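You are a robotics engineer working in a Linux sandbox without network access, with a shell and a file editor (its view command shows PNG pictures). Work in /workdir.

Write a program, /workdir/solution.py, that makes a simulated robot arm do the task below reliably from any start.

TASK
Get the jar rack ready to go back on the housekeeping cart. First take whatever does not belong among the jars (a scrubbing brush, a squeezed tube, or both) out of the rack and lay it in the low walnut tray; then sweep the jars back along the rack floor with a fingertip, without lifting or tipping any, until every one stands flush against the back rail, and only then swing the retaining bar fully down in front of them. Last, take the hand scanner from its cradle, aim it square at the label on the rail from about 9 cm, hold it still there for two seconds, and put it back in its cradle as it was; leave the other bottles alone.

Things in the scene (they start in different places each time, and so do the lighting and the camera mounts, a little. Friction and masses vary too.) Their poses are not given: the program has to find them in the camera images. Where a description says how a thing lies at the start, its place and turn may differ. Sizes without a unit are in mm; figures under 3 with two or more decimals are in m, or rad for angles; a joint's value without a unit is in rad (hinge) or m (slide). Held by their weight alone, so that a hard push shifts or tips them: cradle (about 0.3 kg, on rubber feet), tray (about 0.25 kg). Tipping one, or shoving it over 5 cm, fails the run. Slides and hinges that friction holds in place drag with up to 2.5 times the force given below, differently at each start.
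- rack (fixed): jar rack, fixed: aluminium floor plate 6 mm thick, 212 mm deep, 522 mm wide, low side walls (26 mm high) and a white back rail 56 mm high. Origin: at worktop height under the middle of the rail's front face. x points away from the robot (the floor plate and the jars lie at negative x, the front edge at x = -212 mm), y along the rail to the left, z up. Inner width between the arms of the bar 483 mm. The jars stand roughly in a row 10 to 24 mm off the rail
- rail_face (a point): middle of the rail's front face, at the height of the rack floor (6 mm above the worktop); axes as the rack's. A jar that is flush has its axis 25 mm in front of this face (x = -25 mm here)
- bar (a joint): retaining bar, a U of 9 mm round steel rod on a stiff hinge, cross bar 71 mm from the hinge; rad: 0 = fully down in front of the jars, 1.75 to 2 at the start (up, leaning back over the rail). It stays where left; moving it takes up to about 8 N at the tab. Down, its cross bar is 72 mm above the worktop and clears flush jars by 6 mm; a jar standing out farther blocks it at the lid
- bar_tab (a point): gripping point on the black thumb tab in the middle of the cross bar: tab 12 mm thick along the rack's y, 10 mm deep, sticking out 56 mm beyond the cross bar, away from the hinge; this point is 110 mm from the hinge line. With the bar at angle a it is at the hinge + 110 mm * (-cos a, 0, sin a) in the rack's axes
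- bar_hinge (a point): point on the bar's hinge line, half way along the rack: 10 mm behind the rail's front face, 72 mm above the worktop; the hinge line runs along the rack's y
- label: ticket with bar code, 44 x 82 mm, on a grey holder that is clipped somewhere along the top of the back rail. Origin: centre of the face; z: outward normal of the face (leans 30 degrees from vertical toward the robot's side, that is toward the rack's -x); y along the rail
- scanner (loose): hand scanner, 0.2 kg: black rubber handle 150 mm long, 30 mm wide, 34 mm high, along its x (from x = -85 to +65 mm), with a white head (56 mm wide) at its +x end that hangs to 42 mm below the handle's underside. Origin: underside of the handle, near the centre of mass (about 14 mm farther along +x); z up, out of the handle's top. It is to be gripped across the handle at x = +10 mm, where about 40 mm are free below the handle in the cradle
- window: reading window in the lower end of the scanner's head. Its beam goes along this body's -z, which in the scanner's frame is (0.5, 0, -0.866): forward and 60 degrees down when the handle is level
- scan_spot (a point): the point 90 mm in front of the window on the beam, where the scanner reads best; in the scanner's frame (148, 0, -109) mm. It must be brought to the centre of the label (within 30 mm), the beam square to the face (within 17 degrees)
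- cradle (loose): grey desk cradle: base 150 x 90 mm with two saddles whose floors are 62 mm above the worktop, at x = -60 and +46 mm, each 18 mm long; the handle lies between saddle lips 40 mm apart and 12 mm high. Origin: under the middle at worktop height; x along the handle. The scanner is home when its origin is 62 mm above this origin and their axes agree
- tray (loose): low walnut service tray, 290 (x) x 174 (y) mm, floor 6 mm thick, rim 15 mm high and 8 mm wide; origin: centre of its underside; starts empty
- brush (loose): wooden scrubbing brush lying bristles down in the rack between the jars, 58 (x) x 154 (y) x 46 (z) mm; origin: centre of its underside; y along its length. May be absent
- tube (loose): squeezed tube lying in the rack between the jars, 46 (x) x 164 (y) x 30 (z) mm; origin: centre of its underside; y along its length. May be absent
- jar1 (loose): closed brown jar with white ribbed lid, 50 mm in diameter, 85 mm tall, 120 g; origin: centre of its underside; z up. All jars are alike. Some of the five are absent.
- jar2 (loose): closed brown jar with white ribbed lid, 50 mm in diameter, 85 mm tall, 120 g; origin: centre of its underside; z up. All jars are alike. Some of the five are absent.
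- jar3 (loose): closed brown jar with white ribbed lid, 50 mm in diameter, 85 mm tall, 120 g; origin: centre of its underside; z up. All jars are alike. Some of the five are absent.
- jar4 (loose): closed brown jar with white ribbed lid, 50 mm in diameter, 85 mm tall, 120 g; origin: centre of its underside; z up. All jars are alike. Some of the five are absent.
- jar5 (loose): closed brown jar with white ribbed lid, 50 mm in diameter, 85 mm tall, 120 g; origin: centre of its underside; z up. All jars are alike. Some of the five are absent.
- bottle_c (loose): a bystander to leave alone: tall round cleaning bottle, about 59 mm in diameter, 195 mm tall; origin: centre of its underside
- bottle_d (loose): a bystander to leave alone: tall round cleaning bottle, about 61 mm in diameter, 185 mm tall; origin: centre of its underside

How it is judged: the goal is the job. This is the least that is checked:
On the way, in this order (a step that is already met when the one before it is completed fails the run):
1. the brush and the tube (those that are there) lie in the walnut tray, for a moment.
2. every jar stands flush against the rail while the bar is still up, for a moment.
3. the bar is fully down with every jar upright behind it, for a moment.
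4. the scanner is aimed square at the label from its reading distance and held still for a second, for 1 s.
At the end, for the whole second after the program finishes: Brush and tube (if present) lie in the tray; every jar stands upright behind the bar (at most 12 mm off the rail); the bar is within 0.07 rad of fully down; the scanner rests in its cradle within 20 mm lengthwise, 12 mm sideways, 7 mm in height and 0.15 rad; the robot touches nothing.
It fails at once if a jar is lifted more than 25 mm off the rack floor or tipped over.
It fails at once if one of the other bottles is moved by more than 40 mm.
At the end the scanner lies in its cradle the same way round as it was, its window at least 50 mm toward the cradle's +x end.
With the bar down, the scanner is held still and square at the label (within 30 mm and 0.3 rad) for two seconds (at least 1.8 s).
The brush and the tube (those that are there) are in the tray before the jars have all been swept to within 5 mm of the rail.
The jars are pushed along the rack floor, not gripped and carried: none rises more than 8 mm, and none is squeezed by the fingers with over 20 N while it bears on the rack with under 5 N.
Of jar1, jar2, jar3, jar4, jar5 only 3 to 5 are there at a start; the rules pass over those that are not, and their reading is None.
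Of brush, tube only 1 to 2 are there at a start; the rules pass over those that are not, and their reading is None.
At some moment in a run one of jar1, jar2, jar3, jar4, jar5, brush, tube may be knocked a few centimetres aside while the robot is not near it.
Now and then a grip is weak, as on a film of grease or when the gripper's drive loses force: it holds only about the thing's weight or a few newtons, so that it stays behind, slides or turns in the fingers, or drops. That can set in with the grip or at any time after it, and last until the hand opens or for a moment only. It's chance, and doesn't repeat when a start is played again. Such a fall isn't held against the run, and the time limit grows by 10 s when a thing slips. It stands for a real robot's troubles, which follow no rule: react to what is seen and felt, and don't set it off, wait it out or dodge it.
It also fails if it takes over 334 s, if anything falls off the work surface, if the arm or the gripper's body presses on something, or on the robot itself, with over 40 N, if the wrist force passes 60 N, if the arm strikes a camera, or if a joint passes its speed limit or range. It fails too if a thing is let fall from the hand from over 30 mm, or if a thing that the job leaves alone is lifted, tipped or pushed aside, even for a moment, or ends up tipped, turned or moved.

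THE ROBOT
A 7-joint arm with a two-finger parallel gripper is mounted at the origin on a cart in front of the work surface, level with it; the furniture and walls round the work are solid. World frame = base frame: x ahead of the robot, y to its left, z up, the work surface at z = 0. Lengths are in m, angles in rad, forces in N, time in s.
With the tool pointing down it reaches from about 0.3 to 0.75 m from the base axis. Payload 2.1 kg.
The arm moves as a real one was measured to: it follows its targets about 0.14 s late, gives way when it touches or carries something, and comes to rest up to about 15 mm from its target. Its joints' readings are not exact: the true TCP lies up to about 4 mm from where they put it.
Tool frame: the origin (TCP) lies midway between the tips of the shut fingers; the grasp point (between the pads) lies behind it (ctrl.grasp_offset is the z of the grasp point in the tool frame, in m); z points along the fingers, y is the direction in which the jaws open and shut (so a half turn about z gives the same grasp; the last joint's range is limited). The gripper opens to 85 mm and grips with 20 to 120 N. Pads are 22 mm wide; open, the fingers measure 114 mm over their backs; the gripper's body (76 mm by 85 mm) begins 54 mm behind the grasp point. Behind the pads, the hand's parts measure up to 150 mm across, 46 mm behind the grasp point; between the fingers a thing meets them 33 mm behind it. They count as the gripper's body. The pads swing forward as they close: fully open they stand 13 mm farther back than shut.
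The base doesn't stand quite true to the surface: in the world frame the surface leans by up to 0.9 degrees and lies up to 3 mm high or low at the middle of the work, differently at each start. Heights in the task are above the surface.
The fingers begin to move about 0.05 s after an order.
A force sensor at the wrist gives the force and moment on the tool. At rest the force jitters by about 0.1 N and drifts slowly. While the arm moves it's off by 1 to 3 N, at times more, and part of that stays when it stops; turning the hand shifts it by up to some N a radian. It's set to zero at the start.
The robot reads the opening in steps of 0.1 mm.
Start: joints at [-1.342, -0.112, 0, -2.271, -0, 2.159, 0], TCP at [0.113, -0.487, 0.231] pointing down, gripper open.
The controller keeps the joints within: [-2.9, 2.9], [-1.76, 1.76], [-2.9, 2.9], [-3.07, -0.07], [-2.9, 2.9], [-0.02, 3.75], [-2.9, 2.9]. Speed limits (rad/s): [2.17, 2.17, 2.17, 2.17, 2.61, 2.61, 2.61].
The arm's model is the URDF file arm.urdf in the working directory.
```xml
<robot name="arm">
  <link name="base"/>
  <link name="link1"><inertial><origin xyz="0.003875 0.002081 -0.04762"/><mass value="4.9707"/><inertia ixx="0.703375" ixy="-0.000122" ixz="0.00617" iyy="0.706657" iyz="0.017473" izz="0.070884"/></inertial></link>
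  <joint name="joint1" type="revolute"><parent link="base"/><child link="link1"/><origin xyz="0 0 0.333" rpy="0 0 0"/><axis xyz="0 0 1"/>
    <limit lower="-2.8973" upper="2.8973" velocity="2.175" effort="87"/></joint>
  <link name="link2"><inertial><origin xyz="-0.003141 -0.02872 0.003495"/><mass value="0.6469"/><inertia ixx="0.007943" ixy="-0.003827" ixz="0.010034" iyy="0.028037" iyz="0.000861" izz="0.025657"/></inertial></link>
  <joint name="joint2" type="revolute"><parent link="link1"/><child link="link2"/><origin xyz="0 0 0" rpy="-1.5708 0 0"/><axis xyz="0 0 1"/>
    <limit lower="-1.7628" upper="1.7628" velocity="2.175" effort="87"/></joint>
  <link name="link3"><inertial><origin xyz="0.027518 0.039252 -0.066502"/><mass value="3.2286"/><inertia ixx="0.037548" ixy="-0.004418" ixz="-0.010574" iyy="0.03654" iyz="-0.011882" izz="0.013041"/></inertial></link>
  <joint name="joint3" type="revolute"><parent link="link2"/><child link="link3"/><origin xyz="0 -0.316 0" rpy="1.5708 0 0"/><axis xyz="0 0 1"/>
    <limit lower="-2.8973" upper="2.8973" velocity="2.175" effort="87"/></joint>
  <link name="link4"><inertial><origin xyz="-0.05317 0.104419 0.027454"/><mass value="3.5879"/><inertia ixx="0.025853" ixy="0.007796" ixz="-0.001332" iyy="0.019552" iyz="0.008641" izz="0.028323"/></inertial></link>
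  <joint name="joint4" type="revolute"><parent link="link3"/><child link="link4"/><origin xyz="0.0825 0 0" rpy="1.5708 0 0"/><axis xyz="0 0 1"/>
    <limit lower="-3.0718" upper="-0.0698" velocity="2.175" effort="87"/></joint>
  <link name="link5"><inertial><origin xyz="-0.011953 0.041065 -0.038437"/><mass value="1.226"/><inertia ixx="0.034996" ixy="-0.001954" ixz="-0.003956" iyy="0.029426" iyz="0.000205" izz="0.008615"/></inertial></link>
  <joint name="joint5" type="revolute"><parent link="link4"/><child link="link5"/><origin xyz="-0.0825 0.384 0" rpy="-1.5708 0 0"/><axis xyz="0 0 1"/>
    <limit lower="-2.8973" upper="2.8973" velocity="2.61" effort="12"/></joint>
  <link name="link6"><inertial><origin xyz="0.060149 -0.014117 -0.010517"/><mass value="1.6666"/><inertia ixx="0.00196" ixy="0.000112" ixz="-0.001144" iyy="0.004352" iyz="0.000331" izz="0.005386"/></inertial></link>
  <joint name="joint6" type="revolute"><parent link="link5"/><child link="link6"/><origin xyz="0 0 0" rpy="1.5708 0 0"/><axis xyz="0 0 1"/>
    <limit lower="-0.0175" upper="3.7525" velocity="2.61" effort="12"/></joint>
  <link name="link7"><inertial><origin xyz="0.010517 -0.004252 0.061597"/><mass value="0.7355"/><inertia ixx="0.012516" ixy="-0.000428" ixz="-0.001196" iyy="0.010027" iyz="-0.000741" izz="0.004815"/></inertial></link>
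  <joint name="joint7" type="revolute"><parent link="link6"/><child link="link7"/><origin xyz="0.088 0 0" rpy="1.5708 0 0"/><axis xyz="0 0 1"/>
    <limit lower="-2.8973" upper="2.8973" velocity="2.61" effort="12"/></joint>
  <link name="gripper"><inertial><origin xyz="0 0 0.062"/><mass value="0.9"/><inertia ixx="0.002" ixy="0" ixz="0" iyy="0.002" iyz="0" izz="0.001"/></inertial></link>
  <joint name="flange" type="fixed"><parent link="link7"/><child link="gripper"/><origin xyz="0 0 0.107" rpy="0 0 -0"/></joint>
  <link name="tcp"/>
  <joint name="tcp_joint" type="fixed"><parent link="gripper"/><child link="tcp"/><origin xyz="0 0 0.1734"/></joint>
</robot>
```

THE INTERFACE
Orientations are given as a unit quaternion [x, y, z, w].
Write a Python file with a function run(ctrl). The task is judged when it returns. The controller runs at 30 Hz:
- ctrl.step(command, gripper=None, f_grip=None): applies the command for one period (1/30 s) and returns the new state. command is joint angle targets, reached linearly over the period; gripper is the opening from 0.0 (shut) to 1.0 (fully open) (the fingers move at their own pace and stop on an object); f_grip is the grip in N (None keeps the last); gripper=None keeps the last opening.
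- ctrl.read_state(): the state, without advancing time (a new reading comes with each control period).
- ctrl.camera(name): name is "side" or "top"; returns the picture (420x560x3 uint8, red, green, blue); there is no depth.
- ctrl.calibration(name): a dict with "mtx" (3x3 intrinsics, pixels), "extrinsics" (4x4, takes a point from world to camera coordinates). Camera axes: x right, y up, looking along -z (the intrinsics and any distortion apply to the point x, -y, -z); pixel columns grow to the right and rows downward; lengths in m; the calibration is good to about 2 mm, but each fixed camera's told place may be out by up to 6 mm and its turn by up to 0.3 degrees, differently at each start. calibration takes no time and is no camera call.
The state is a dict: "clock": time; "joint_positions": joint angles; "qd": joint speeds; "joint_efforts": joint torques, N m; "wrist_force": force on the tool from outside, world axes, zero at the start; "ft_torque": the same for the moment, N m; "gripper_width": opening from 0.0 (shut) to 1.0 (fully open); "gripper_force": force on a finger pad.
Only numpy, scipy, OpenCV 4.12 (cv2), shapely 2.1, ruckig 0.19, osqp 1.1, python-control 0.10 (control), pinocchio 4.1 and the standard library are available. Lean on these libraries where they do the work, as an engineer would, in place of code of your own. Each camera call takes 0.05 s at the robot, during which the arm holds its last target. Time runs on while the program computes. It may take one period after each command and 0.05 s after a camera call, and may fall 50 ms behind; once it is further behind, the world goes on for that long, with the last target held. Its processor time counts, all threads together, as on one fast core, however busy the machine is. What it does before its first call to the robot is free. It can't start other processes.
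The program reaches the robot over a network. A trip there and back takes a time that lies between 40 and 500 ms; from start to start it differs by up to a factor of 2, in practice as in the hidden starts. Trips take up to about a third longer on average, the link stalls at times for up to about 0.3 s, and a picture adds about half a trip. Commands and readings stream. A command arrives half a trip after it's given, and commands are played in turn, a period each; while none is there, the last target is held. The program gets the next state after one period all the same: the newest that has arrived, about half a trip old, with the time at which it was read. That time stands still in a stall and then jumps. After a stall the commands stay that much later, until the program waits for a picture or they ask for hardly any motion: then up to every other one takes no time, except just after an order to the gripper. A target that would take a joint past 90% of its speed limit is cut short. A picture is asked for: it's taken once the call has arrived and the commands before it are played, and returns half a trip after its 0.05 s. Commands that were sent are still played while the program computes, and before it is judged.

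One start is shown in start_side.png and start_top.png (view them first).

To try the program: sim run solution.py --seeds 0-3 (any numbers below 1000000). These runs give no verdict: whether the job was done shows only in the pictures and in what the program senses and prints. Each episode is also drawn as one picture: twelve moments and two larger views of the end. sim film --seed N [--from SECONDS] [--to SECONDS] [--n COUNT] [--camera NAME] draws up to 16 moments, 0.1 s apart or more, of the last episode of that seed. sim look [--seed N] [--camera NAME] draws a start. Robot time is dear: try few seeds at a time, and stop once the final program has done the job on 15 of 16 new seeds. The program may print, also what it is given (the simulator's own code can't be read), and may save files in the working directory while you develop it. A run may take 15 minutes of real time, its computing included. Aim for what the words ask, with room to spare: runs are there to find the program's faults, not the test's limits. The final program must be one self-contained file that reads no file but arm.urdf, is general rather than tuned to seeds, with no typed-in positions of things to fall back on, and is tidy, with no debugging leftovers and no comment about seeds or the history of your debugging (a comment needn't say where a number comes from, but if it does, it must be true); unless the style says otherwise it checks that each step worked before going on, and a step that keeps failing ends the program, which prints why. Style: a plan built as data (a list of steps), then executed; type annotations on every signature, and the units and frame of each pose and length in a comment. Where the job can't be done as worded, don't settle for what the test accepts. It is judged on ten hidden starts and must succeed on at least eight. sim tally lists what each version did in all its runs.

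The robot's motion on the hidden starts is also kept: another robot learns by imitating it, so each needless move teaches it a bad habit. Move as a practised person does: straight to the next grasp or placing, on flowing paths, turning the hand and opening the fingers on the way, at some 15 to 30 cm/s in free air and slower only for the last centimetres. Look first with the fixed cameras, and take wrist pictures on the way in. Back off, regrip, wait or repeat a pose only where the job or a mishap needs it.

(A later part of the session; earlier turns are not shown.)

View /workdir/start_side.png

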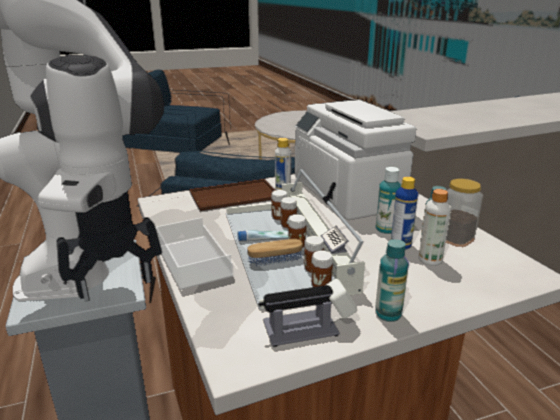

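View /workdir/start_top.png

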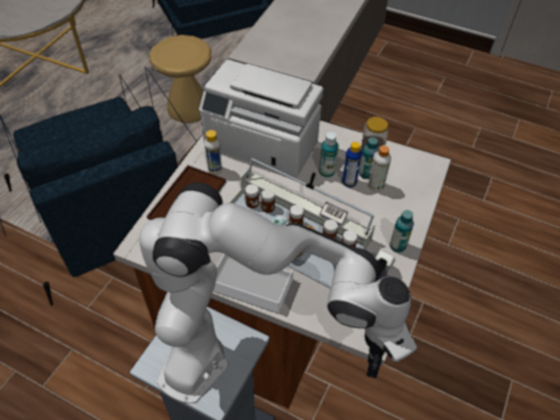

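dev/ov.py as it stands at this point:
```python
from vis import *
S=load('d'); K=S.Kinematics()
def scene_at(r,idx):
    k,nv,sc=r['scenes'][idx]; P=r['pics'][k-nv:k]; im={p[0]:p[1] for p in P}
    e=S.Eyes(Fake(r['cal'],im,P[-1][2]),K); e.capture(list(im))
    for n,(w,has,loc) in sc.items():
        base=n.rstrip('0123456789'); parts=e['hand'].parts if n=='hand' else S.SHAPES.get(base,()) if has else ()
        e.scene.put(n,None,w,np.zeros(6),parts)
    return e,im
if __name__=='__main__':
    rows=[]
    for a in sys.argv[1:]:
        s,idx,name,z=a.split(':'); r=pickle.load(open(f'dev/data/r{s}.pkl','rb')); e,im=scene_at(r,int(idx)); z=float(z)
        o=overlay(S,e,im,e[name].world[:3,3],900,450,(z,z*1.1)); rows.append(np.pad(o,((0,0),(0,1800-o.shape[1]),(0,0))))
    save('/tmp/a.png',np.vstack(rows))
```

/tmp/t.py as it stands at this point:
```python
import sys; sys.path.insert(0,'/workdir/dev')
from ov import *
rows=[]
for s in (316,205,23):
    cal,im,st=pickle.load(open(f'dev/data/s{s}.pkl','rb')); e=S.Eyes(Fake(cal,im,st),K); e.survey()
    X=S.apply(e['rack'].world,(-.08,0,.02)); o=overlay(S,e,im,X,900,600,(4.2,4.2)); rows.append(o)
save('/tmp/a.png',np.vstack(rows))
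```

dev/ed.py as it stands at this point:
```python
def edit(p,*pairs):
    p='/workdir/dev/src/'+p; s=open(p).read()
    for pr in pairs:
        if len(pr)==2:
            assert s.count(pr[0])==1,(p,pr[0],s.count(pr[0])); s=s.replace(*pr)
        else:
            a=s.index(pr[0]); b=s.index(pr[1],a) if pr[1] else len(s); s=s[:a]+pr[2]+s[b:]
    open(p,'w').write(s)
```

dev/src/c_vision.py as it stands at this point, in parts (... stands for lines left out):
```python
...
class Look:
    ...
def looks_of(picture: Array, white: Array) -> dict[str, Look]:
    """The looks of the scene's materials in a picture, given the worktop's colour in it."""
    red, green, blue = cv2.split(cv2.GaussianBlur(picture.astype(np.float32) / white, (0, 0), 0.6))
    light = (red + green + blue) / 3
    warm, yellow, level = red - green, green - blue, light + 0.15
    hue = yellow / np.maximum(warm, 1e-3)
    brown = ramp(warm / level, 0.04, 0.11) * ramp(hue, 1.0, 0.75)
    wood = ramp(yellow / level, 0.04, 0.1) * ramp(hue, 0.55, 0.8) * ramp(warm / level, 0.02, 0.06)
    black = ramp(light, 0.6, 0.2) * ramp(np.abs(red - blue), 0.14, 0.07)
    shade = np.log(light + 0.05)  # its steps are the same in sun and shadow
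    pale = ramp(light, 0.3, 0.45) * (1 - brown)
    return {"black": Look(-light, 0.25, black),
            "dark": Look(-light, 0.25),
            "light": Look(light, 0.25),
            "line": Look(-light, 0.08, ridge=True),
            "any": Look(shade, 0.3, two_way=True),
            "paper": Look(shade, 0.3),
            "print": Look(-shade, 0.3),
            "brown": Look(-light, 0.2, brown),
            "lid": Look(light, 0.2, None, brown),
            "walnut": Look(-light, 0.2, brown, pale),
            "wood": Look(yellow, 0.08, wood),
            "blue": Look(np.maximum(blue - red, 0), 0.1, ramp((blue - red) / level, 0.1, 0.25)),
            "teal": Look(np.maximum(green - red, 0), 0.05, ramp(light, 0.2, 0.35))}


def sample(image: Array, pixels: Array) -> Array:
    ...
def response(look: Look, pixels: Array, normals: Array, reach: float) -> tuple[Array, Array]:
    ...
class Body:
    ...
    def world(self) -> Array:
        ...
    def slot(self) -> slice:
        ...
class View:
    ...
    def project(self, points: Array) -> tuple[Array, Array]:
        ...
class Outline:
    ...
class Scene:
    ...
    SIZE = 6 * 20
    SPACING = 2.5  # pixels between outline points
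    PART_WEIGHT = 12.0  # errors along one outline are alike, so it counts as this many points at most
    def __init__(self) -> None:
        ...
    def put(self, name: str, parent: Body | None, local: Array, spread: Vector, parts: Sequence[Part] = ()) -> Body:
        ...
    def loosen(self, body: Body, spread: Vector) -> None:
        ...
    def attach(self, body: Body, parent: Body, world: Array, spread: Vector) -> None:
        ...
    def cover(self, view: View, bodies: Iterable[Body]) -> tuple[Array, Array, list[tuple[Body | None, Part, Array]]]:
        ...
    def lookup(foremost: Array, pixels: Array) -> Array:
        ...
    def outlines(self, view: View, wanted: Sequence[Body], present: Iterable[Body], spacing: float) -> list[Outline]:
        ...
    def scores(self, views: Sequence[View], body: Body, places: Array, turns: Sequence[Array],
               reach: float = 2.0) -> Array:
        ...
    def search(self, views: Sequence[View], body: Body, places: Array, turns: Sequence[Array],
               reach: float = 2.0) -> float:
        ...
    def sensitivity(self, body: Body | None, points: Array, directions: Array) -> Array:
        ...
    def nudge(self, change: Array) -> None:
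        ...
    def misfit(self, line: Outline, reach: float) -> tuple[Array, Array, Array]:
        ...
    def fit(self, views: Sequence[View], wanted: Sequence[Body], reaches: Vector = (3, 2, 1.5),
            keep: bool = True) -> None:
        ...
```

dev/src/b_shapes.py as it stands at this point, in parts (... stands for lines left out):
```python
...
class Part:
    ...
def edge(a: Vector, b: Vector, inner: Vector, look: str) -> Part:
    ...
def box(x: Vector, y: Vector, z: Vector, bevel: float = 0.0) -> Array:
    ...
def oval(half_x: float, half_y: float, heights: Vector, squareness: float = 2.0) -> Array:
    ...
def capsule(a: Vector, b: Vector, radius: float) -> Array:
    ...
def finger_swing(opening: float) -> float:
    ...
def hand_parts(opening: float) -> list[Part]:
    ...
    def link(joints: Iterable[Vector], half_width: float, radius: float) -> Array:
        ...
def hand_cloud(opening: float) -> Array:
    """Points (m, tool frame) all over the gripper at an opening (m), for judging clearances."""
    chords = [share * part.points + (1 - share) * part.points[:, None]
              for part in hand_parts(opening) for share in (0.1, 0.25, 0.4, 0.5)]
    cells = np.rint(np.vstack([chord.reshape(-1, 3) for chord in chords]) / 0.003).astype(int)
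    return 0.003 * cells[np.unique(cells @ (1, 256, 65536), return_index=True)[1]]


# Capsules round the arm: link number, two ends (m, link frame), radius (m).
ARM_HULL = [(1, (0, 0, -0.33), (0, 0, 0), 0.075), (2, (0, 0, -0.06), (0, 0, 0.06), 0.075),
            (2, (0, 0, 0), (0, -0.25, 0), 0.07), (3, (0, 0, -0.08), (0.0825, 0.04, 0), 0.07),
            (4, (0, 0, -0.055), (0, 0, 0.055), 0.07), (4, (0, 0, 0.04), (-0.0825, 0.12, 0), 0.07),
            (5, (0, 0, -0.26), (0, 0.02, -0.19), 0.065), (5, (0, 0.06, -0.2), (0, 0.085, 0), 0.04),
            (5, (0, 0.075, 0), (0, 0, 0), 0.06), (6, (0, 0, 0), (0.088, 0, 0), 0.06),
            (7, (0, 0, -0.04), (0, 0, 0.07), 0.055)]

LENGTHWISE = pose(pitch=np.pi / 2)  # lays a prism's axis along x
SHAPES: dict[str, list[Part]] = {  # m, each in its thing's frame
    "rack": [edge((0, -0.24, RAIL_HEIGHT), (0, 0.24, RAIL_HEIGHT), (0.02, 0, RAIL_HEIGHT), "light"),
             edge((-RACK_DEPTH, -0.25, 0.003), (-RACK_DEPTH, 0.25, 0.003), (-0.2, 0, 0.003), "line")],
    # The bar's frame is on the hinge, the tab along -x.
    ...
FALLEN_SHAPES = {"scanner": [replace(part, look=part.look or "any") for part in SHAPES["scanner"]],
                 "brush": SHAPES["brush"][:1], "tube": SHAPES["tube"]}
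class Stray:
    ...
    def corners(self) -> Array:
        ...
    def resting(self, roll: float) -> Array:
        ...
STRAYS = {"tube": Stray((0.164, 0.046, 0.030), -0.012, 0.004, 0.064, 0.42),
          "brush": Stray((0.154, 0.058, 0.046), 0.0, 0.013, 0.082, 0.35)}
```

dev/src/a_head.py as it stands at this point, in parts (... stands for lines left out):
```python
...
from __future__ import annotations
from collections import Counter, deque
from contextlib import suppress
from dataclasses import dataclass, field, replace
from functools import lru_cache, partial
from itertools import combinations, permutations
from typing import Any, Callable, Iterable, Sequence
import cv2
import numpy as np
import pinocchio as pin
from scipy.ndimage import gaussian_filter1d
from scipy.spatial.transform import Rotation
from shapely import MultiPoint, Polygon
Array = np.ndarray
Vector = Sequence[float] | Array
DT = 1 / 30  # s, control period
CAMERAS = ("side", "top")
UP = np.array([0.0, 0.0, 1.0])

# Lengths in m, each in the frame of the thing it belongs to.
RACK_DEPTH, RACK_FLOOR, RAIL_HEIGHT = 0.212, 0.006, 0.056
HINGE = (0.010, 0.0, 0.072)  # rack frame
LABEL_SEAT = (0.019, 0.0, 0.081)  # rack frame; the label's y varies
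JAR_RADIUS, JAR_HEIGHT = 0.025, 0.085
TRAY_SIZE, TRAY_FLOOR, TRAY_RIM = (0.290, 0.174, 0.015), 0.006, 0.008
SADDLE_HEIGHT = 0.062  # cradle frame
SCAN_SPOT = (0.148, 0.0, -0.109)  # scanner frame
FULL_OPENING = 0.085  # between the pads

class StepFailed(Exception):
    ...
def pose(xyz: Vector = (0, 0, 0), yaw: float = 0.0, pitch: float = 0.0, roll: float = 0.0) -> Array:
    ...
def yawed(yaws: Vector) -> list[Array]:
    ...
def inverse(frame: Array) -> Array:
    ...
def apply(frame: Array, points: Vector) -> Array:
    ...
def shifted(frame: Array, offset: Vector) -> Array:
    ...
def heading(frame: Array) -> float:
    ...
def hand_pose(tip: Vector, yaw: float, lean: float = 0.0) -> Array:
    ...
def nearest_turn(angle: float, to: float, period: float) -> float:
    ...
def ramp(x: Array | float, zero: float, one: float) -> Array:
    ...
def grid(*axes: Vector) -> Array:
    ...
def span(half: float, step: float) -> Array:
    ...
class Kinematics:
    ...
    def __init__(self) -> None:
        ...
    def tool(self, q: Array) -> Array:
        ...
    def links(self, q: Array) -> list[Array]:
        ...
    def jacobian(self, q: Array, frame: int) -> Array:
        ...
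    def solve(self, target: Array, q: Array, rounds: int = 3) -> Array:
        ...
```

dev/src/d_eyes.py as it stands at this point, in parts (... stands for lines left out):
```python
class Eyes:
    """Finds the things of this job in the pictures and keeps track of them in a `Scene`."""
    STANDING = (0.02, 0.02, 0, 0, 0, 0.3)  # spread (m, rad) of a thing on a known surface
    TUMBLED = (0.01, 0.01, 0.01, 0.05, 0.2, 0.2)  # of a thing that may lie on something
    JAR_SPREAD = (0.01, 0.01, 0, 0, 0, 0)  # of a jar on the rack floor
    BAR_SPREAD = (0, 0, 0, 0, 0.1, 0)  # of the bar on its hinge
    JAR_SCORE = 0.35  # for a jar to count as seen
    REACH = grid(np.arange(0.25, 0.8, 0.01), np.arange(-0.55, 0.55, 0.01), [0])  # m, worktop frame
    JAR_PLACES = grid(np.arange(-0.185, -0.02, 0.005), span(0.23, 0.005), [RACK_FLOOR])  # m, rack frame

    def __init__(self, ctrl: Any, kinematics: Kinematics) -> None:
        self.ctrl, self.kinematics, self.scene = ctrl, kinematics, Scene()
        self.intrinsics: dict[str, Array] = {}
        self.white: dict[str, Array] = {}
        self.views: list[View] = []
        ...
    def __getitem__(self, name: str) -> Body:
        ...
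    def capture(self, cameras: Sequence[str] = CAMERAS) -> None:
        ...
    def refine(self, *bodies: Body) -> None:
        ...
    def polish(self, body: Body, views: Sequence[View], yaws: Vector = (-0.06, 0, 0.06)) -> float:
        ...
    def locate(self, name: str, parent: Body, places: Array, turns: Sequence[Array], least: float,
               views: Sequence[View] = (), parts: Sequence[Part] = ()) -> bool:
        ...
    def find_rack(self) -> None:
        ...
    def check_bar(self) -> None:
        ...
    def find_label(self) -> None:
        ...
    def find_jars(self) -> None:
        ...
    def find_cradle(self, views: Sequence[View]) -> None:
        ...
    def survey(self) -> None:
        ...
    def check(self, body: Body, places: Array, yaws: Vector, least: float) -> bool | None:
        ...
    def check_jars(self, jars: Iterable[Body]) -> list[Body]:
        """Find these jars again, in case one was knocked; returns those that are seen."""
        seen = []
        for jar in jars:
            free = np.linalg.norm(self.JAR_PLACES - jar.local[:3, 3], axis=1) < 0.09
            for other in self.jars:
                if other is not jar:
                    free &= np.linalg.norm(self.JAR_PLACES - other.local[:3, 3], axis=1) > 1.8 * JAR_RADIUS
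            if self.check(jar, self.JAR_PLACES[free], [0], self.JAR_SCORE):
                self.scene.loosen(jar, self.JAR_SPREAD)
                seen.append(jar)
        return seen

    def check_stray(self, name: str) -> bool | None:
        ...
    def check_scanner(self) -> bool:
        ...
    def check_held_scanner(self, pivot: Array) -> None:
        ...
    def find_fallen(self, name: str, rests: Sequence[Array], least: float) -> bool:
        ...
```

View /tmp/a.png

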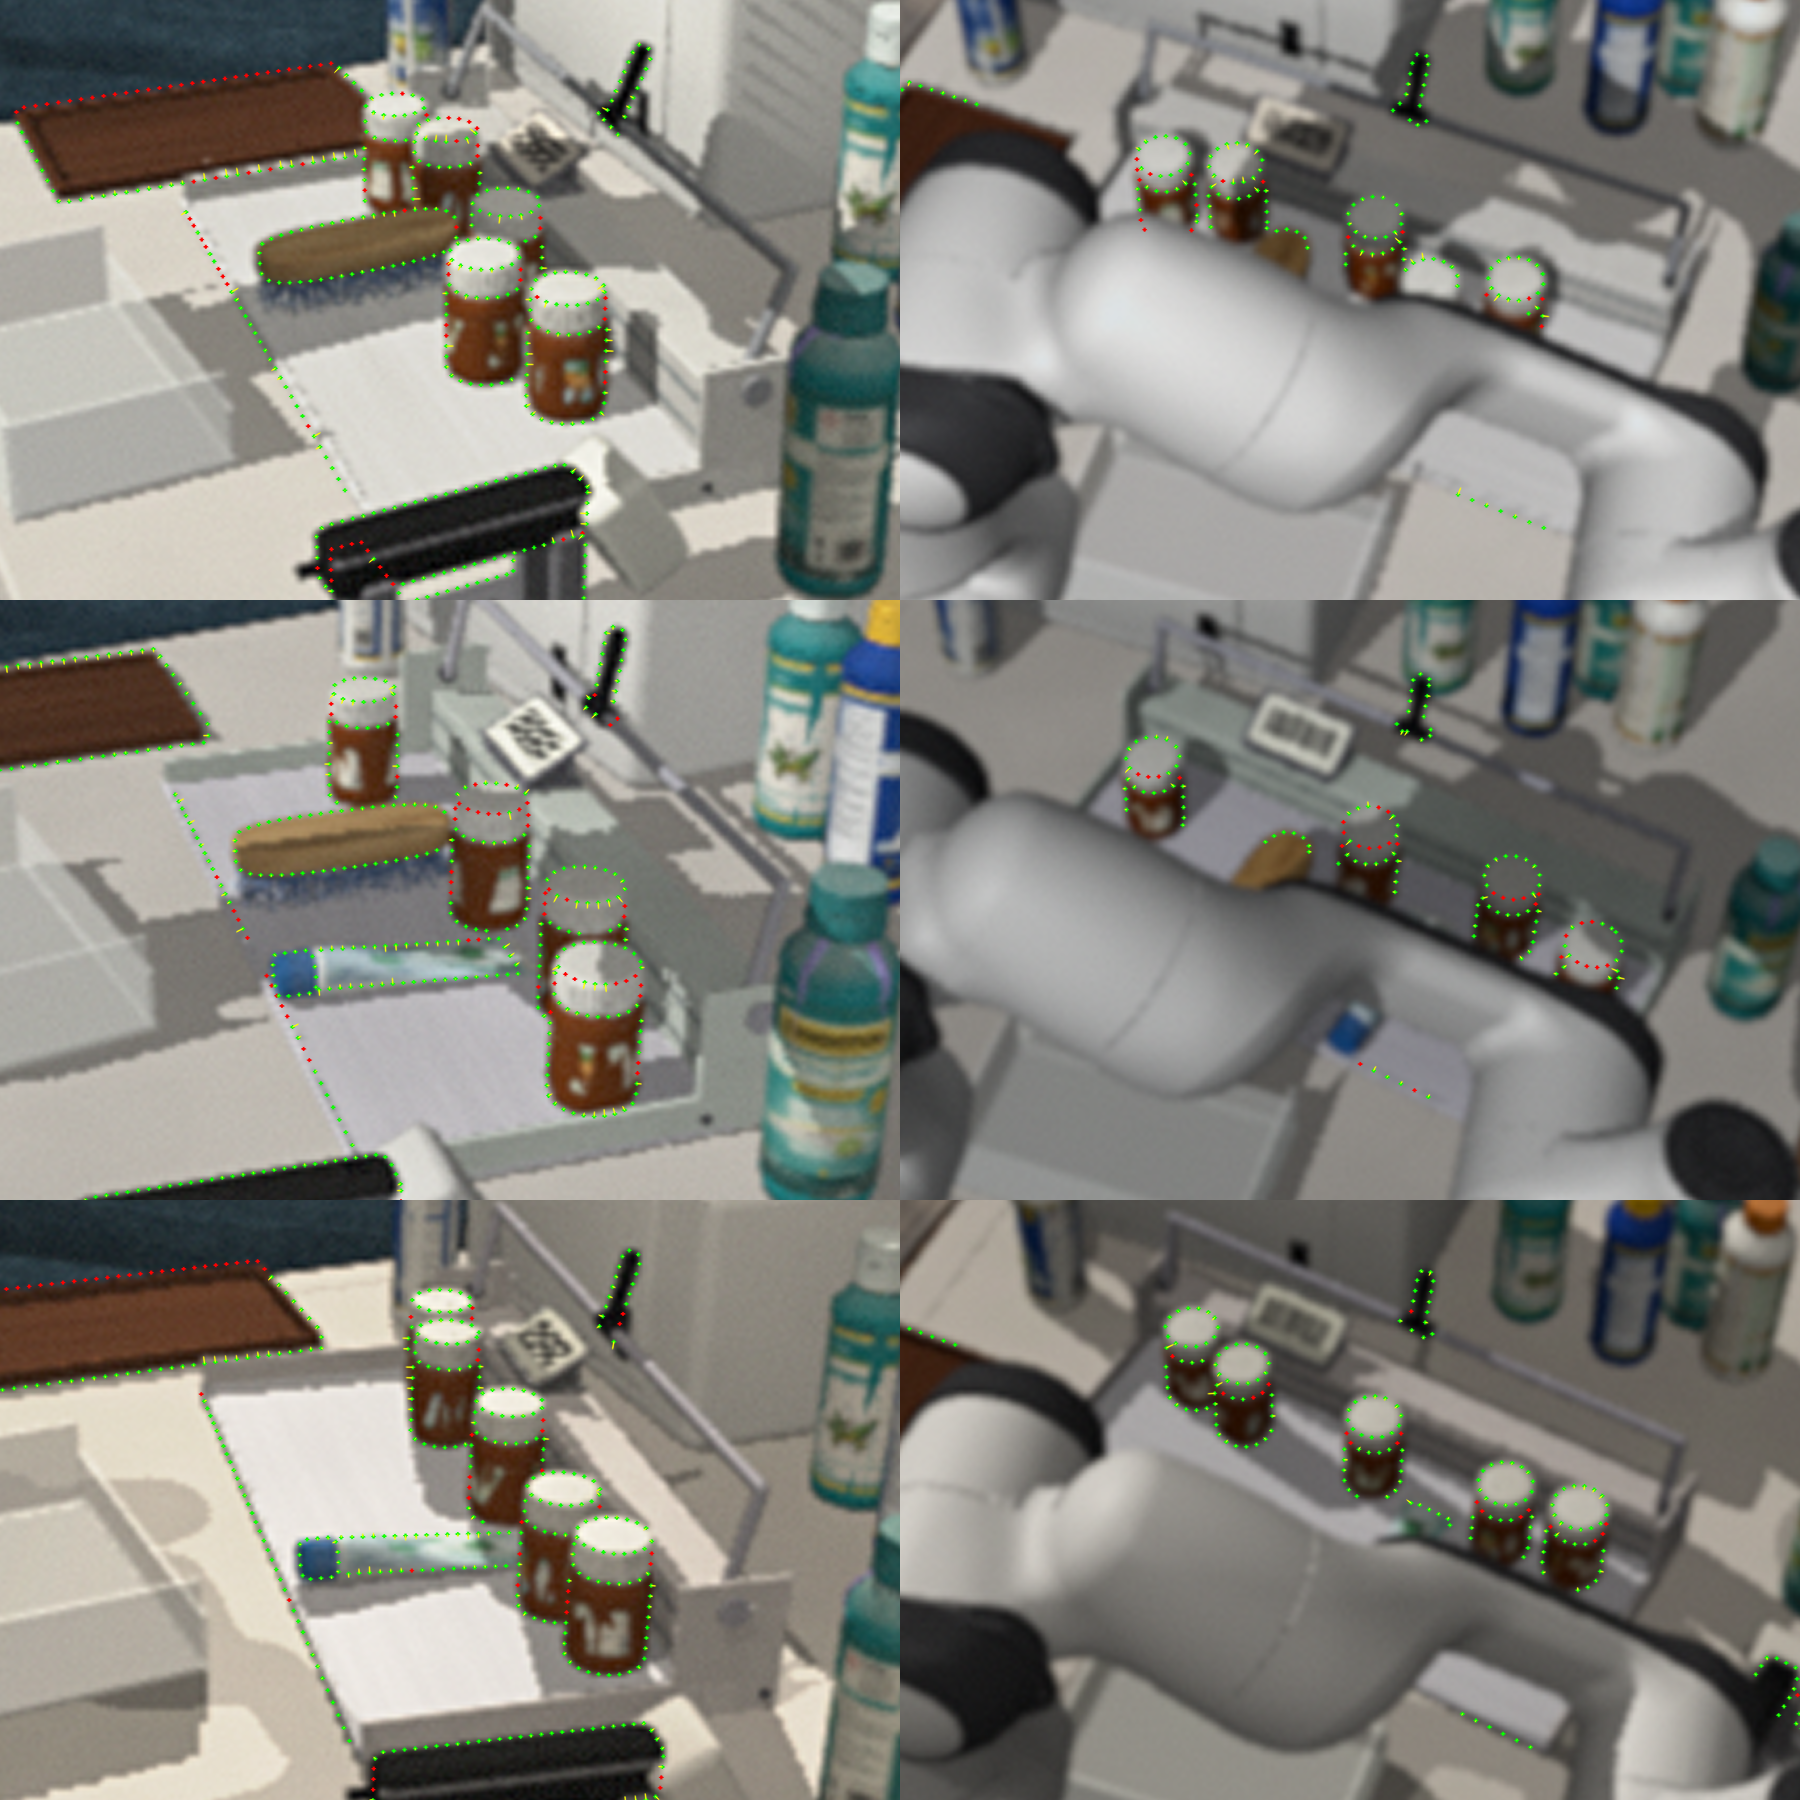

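```bash
cd /workdir; cat > /tmp/t.py <<'E'
import sys; sys.path.insert(0,'/workdir/dev')
from ov import *
rows=[]
for s in (316,205,23,110,7,311,304,325,18,11):
    cal,im,st=pickle.load(open(f'dev/data/s{s}.pkl','rb')); e=S.Eyes(Fake(cal,im,st),K); e.survey(); out=[]
    v=e.views[0]; red,green,blue=cv2.split(cv2.GaussianBlur(im['side'].astype('f4')/e.white['side'],(0,0),.6)); level=(red+green+blue)/3+.15
    uv=v.project(S.apply(e['rack'].world,[(-.13,0,.02)]))[0][0]; z=2.4; o=np.array([225,170])-z*uv; A=np.array([[z,0,o[0]],[0,z,o[1]]])
    h=((blue-red)/level*1500+110).clip(0,255).astype('u1')
    rows.append(np.hstack([cv2.warpAffine(x,A,(450,340),flags=cv2.INTER_CUBIC) for x in (im['side'],np.dstack([h]*3))]))
save('/tmp/a.png',np.vstack([np.hstack(rows[i:i+2]) for i in range(0,10,2)]))
E
python /tmp/t.py
```

View /tmp/a.png

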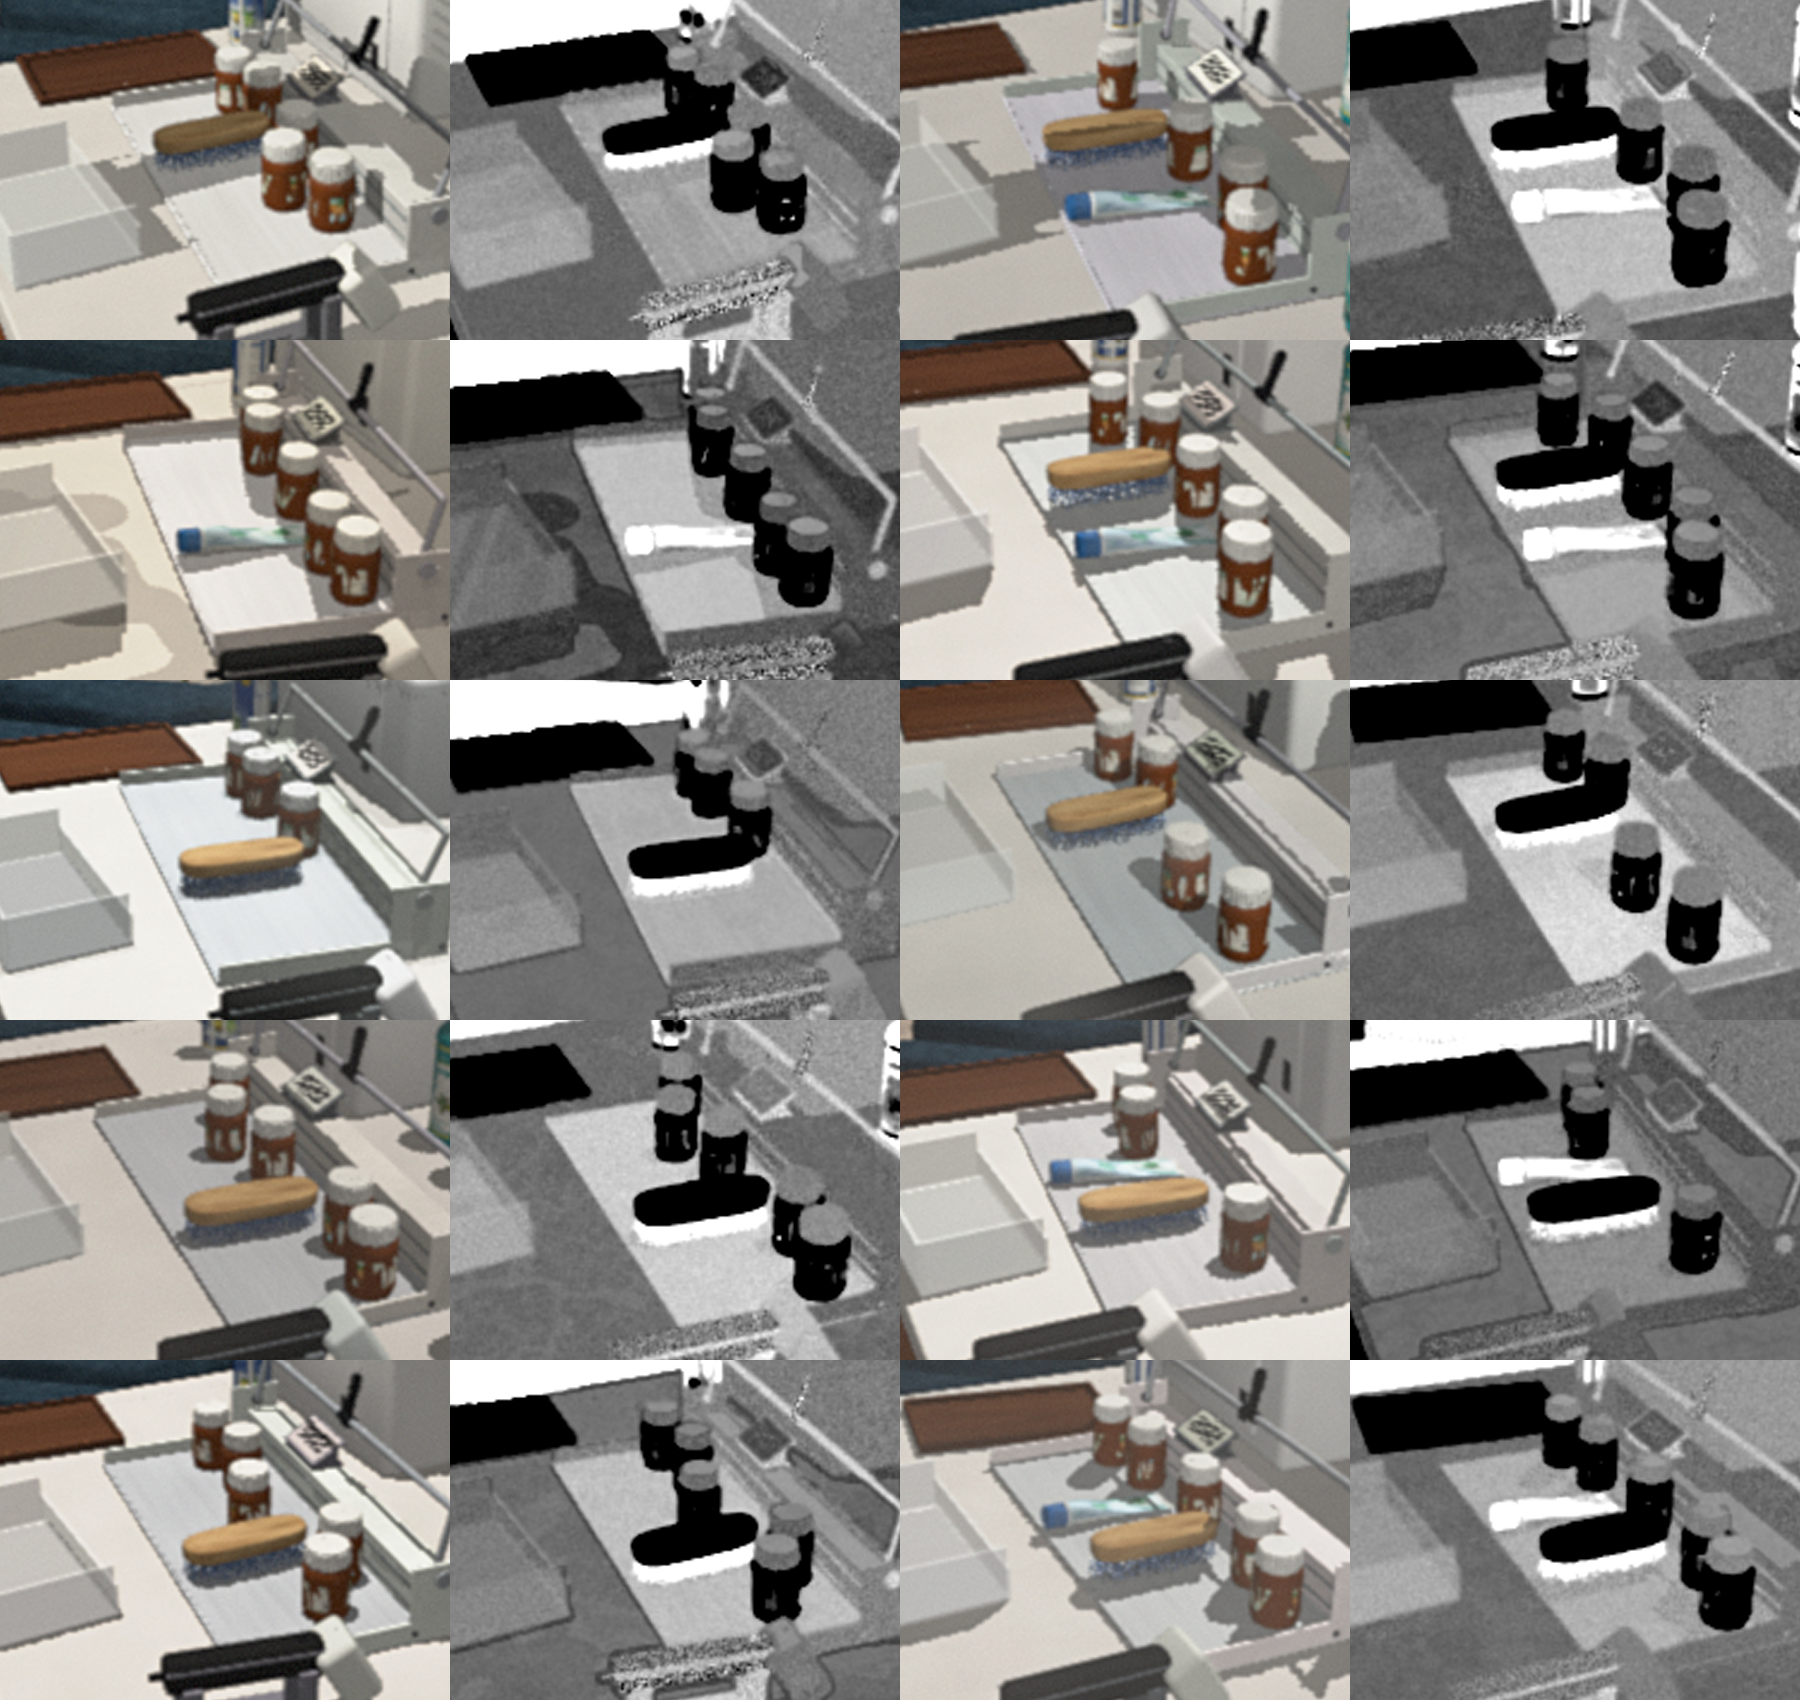

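```bash
cd /workdir/dev; python - <<'E'
from ed import edit
edit('c_vision.py',('            "any": Look(','            "metal": Look((blue - red) / level, 0.03),\n            "any": Look('))
E
cd ..; cat > /tmp/t.py <<'E'
import sys; sys.path.insert(0,'/workdir/dev')
from ov import *
rail,line=S.SHAPES['rack']; hue=S.edge((-.212,-.25,.002),(-.212,.25,.002),(-.2,0,.002),'metal'); R=[]
for s in [*range(24),110,202,205,*range(300,328)]:
    cal,im,st=pickle.load(open(f'dev/data/s{s}.pkl','rb')); o=[]
    for parts in ([rail,line],[rail,hue]):
        S.SHAPES['rack']=parts; S.L.clear()
        e=S.Eyes(Fake(cal,im,st),K); e.survey()
        label=e.scene.put('label',e['rack'],S.pose(),(.01,.01,.001,0,0,0),S.SHAPES['label']); e.scene.search(e.views,label,(.021,0,.081)+S.grid(S.span(.012,.002),S.span(.2,.002),[0]),[S.pose(pitch=-np.pi/6)],1.3); e.scene.fit(e.views,[label])
        sc=e.scene.scores(e.views,e['rack'],e['rack'].local[None,:3,3],[S.pose(yaw=S.heading(e['rack'].local))]).max()
        o.append((e['rack'].local[0,3]*1e3,S.heading(e['rack'].local)*1e3,label.local[0,3]*1e3,sc))
    o=np.array(o); R.append(o); print(s,'dx,dyaw',(o[1,:2]-o[0,:2]).round(),'label',o[:,2].round(1),'score',o[:,3].round(2))
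R=np.array(R); print(np.median(R[:,:,2],0),R[:,:,2].std(0))
E
python /tmp/t.py
```

```text
0 dx,dyaw [ 1. -4.] label [21.1 20.1] score [0.53 0.55]
1 dx,dyaw [0. 0.] label [18.4 18.5] score [0.47 0.49]
2 dx,dyaw [ 0. -4.] label [18.7 18.5] score [0.42 0.51]
3 dx,dyaw [ 0. -3.] label [19.1 18.9] score [0.56 0.6 ]
4 dx,dyaw [1. 4.] label [19.5 18.1] score [0.45 0.41]
5 dx,dyaw [ 2. -1.] label [19.4 17.3] score [0.59 0.26]
6 dx,dyaw [-1.  0.] label [18.8 19.1] score [0.55 0.52]
7 dx,dyaw [ 1. -2.] label [20.5 19.2] score [0.56 0.57]
8 dx,dyaw [ 2. -1.] label [20.5 18.8] score [0.5 0.5]
9 dx,dyaw [ 2. -1.] label [18.5 16.5] score [0.46 0.48]
10 dx,dyaw [0. 2.] label [18.9 18.7] score [0.46 0.5 ]
11 dx,dyaw [1. 2.] label [23.  21.7] score [0.47 0.53]
12 dx,dyaw [ 2. -4.] label [20.9 20.3] score [0.56 0.58]
13 dx,dyaw [ 1. -2.] label [21.6 20.3] score [0.5  0.51]
14 dx,dyaw [-2.  1.] label [20.2 21.6] score [0.5  0.58]
15 dx,dyaw [-1.  1.] label [19.8 20.8] score [0.54 0.32]
16 dx,dyaw [-0.  1.] label [19.1 19.7] score [0.52 0.45]
17 dx,dyaw [ 0. -0.] label [20.3 20.3] score [0.59 0.6 ]
18 dx,dyaw [-0. -2.] label [18.5 18.8] score [0.56 0.57]
19 dx,dyaw [ 1. -2.] label [20.6 19.8] score [0.49 0.54]
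20 dx,dyaw [-2.  4.] label [19.7 20.3] score [0.41 0.52]
21 dx,dyaw [ 1. -0.] label [18.9 18.3] score [0.49 0.45]
22 dx,dyaw [ 1. -3.] label [20.8 19.6] score [0.47 0.51]
23 dx,dyaw [ 3. -6.] label [23.5 20.2] score [0.55 0.57]
110 dx,dyaw [ 1. -3.] label [22.2 20.7] score [0.47 0.59]
202 dx,dyaw [0. 2.] label [21.2 20.9] score [0.51 0.52]
205 dx,dyaw [-8.  3.] label [14.1 21.7] score [0.21 0.61]
300 dx,dyaw [ 0. -3.] label [20.1 20. ] score [0.57 0.59]
301 dx,dyaw [ 1. -3.] label [20.1 19.6] score [0.52 0.56]
302 dx,dyaw [1. 1.] label [18.9 18.5] score [0.47 0.25]
303 dx,dyaw [ 0. -3.] label [21.3 21.2] score [0.54 0.58]
304 dx,dyaw [ 1. -0.] label [24.1 23.8] score [0.51 0.53]
305 dx,dyaw [ 1. -5.] label [19.6 19.2] score [0.59 0.58]
306 dx,dyaw [ 1. -4.] label [19.7 18.2] score [0.6  0.61]
307 dx,dyaw [-2.  1.] label [19.4 21. ] score [0.33 0.58]
308 dx,dyaw [0. 1.] label [19.5 19.5] score [0.56 0.58]
309 dx,dyaw [-0. -1.] label [19.3 19.5] score [0.55 0.55]
310 dx,dyaw [-1.  0.] label [21.  21.9] score [0.5  0.58]
311 dx,dyaw [-1.  0.] label [18.1 19. ] score [0.54 0.59]
312 dx,dyaw [ 0. -0.] label [19.4 19.4] score [0.54 0.57]
313 dx,dyaw [ 1. -1.] label [20.3 20.4] score [0.56 0.6 ]
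314 dx,dyaw [-0.  0.] label [19. 19.] score [0.57 0.6 ]
315 dx,dyaw [ 3. -1.] label [21.5 19. ] score [0.47 0.5 ]
316 dx,dyaw [1. 4.] label [23.3 22.9] score [0.21 0.57]
317 dx,dyaw [ 2. -2.] label [18.9 16.9] score [0.51 0.42]
318 dx,dyaw [ 0. -3.] label [21.4 21.2] score [0.53 0.48]
319 dx,dyaw [ 1. -3.] label [21.4 20.1] score [0.44 0.48]
320 dx,dyaw [ 1. -1.] label [20.9 20. ] score [0.52 0.52]
321 dx,dyaw [ 2. -4.] label [19.8 18.2] score [0.5  0.52]
322 dx,dyaw [1. 3.] label [20.4 18.6] score [0.59 0.6 ]
323 dx,dyaw [ 0. -1.] label [20.6 19.5] score [0.59 0.61]
324 dx,dyaw [ 2. -2.] label [20.1 18.3] score [0.6  0.39]
325 dx,dyaw [ 1. -2.] label [16.5 16.2] score [0.52 0.57]
326 dx,dyaw [ 1. -1.] label [20.8 20.4] score [0.55 0.61]
327 dx,dyaw [0. 2.] label [19.8 19.4] score [0.43 0.5 ]
[20.0655 19.5412] [1.6125 1.4525]
```

```bash
cd /workdir/dev; python - <<'E'
from ed import edit
edit('b_shapes.py',
("""             edge((-RACK_DEPTH, -0.25, 0.003), (-RACK_DEPTH, 0.25, 0.003), (-0.2, 0, 0.003), "line")],
""","""             *(edge((-RACK_DEPTH, -0.25, 0.003), (-RACK_DEPTH, 0.25, 0.003), (-0.2, 0, 0.003), look)
               for look in ("line", "metal"))],
"""))
edit('a_head.py',("LABEL_SEAT = (0.019,","LABEL_SEAT = (0.020,"))
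edit('d_eyes.py',
("""        seen = []
        for jar in jars:
""","""        def presence(jar: Body) -> float:
            \"\"\"How well it shows at its believed place. The one most plainly gone is looked for first.\"\"\"
            return self.scene.scores(self.views, jar, jar.local[None, :3, 3], [pose()]).max()

        seen = []
        for jar in sorted(jars, key=presence):
"""),
("span(0.23, 0.005), [RACK_FLOOR])","span(0.235, 0.005), [RACK_FLOOR])"))
E
cd ..; cat > /tmp/t.py <<'E'
import sys; sys.path.insert(0,'/workdir/dev')
from ov import *
rail,line,hue=S.SHAPES['rack']; R=[]
for s in [*range(24),110,202,205,*range(300,328)]:
    cal,im,st=pickle.load(open(f'dev/data/s{s}.pkl','rb')); o=[]
    for parts in ([rail,hue],[rail,line,hue]):
        S.SHAPES['rack']=parts; S.L.clear()
        e=S.Eyes(Fake(cal,im,st),K); e.survey()
        label=e.scene.put('label',e['rack'],S.pose(),(.01,.01,.001,0,0,0),S.SHAPES['label']); e.scene.search(e.views,label,(.021,0,.081)+S.grid(S.span(.012,.002),S.span(.2,.002),[0]),[S.pose(pitch=-np.pi/6)],1.3); e.scene.fit(e.views,[label])
        o.append((e['rack'].local[0,3]*1e3,S.heading(e['rack'].local)*1e3,label.local[0,3]*1e3))
    o=np.array(o); R.append(o); print(s,(o[1,:2]-o[0,:2]).round(),o[1,2].round(1),S.L[0],end=' | ')
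R=np.array(R); print(np.median(R[:,:,2],0),R[:,:,2].std(0))
# geometry of the rack's end, seen from the side and from above
r=pickle.load(open('dev/data/r202.pkl','rb')); e,im=scene_at(r,3); W=e['rack'].world; out=[]
for v,n in zip(e.views,im):
    uv=v.project(S.apply(W,[(-.04,-.24,.04)]))[0][0]; z=10; o=np.array([450,400])-z*uv; c=cv2.warpAffine(im[n],np.array([[z,0,o[0]],[0,z,o[1]]]),(900,800),flags=cv2.INTER_CUBIC)
    for y,col in((-.261,(255,0,0)),(-.255,(0,255,0))):
        P=v.project(S.apply(W,[(-.2,y,.026),(-.02,y,.026),(-.02,y,.085),(.04,y,.085),(.04,y,0),(-.2,y,0)]))[0]; cv2.polylines(c,[(P*z+o).astype('i4')],False,col)
    out.append(c)
save('/tmp/a.png',np.hstack(out))
E
python /tmp/t.py
```

View /tmp/a.png

```text
0 [-1.  3.] 21.5 rack 0.81 0.55 | 1 [-0. -1.] 18.8 rack 0.58 0.56 | 2 [-0.  3.] 18.8 rack 0.84 0.52 | 3 [-0.  3.] 20.2 rack 0.74 0.60 | 4 [-1. -5.] 19.6 rack 0.84 0.48 | 5 [-2. -0.] 18.3 rack 0.76 0.47 | 6 [1. 1.] 19.1 rack 0.75 0.61 | 7 [-1.  2.] 20.5 rack 0.67 0.62 | 8 [-1.  0.] 19.6 rack 0.70 0.59 | 9 [-1.  1.] 18.1 rack 0.68 0.54 | 10 [-0. -0.] 19.0 rack 0.73 0.54 | 11 [-1.  5.] 22.2 rack 0.86 0.51 | 12 [-1.  3.] 20.8 rack 0.62 0.60 | 13 [-1.  3.] 21.6 rack 0.84 0.52 | 14 [ 2. -1.] 20.6 rack 0.85 0.56 | 15 [ 0. -0.] 20.0 rack 0.61 0.49 | 16 [ 0. -1.] 19.8 rack 0.73 0.61 | 17 [-0.  0.] 20.5 rack 0.80 0.67 | 18 [0. 1.] 18.9 rack 0.82 0.64 | 19 [-1.  3.] 20.8 rack 0.82 0.62 | 20 [ 1. -3.] 20.2 rack 0.65 0.55 | 21 [-0.  1.] 18.8 rack 0.79 0.52 | 22 [-1.  3.] 20.9 rack 0.65 0.56 | 23 [-2.  4.] 22.4 rack 0.76 0.46 | 110 [-1.  4.] 22.2 rack 0.86 0.51 | 202 [-0. -2.] 21.3 rack 0.90 0.56 | 205 [ 1. 11.] 22.1 rack 0.79 0.29 | 300 [-0.  3.] 20.4 rack 0.57 0.55 | 301 [-0.  4.] 20.2 rack 0.88 0.63 | 302 [-0.  1.] 18.9 rack 0.73 0.48 | 303 [-0.  3.] 21.4 rack 0.78 0.62 | 304 [-0.  2.] 24.3 rack 0.82 0.56 | 305 [-0.  6.] 19.7 rack 0.77 0.67 | 306 [-0.  3.] 19.8 rack 0.69 0.60 | 307 [1. 1.] 20.6 rack 0.60 0.50 | 308 [ 0. -2.] 19.9 rack 0.72 0.64 | 309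 [1. 2.] 19.6 rack 0.84 0.58 | 310 [ 1. -0.] 21.9 rack 0.60 0.60 | 311 [1. 0.] 18.9 rack 0.78 0.60 | 312 [ 0. -1.] 19.7 rack 0.73 0.61 | 313 [-0.  1.] 20.5 rack 0.83 0.61 | 314 [1. 0.] 19.1 rack 0.83 0.62 | 315 [-2.  1.] 20.5 rack 0.77 0.58 | 316 [-1.  2.] 23.4 rack 0.83 0.38 | 317 [-1.  1.] 17.9 rack 0.71 0.51 | 318 [0. 2.] 21.4 rack 0.64 0.58 | 319 [-1.  3.] 20.4 rack 0.71 0.55 | 320 [-1.  3.] 20.7 rack 0.63 0.60 | 321 [-1.  4.] 19.7 rack 0.85 0.57 | 322 [-1. -1.] 20.0 rack 0.70 0.65 | 323 [0. 2.] 20.6 rack 0.58 0.55 | 324 [-1.  1.] 19.7 rack 0.72 0.49 | 325 [-0.  2.] 16.6 rack 0.72 0.59 | 326 [-1.  2.] 20.9 rack 0.75 0.59 | 327 [ 0. -3.] 20.0 rack 0.77 0.50 | [20.0734 20.167 ] [1.4911 1.3549]
```

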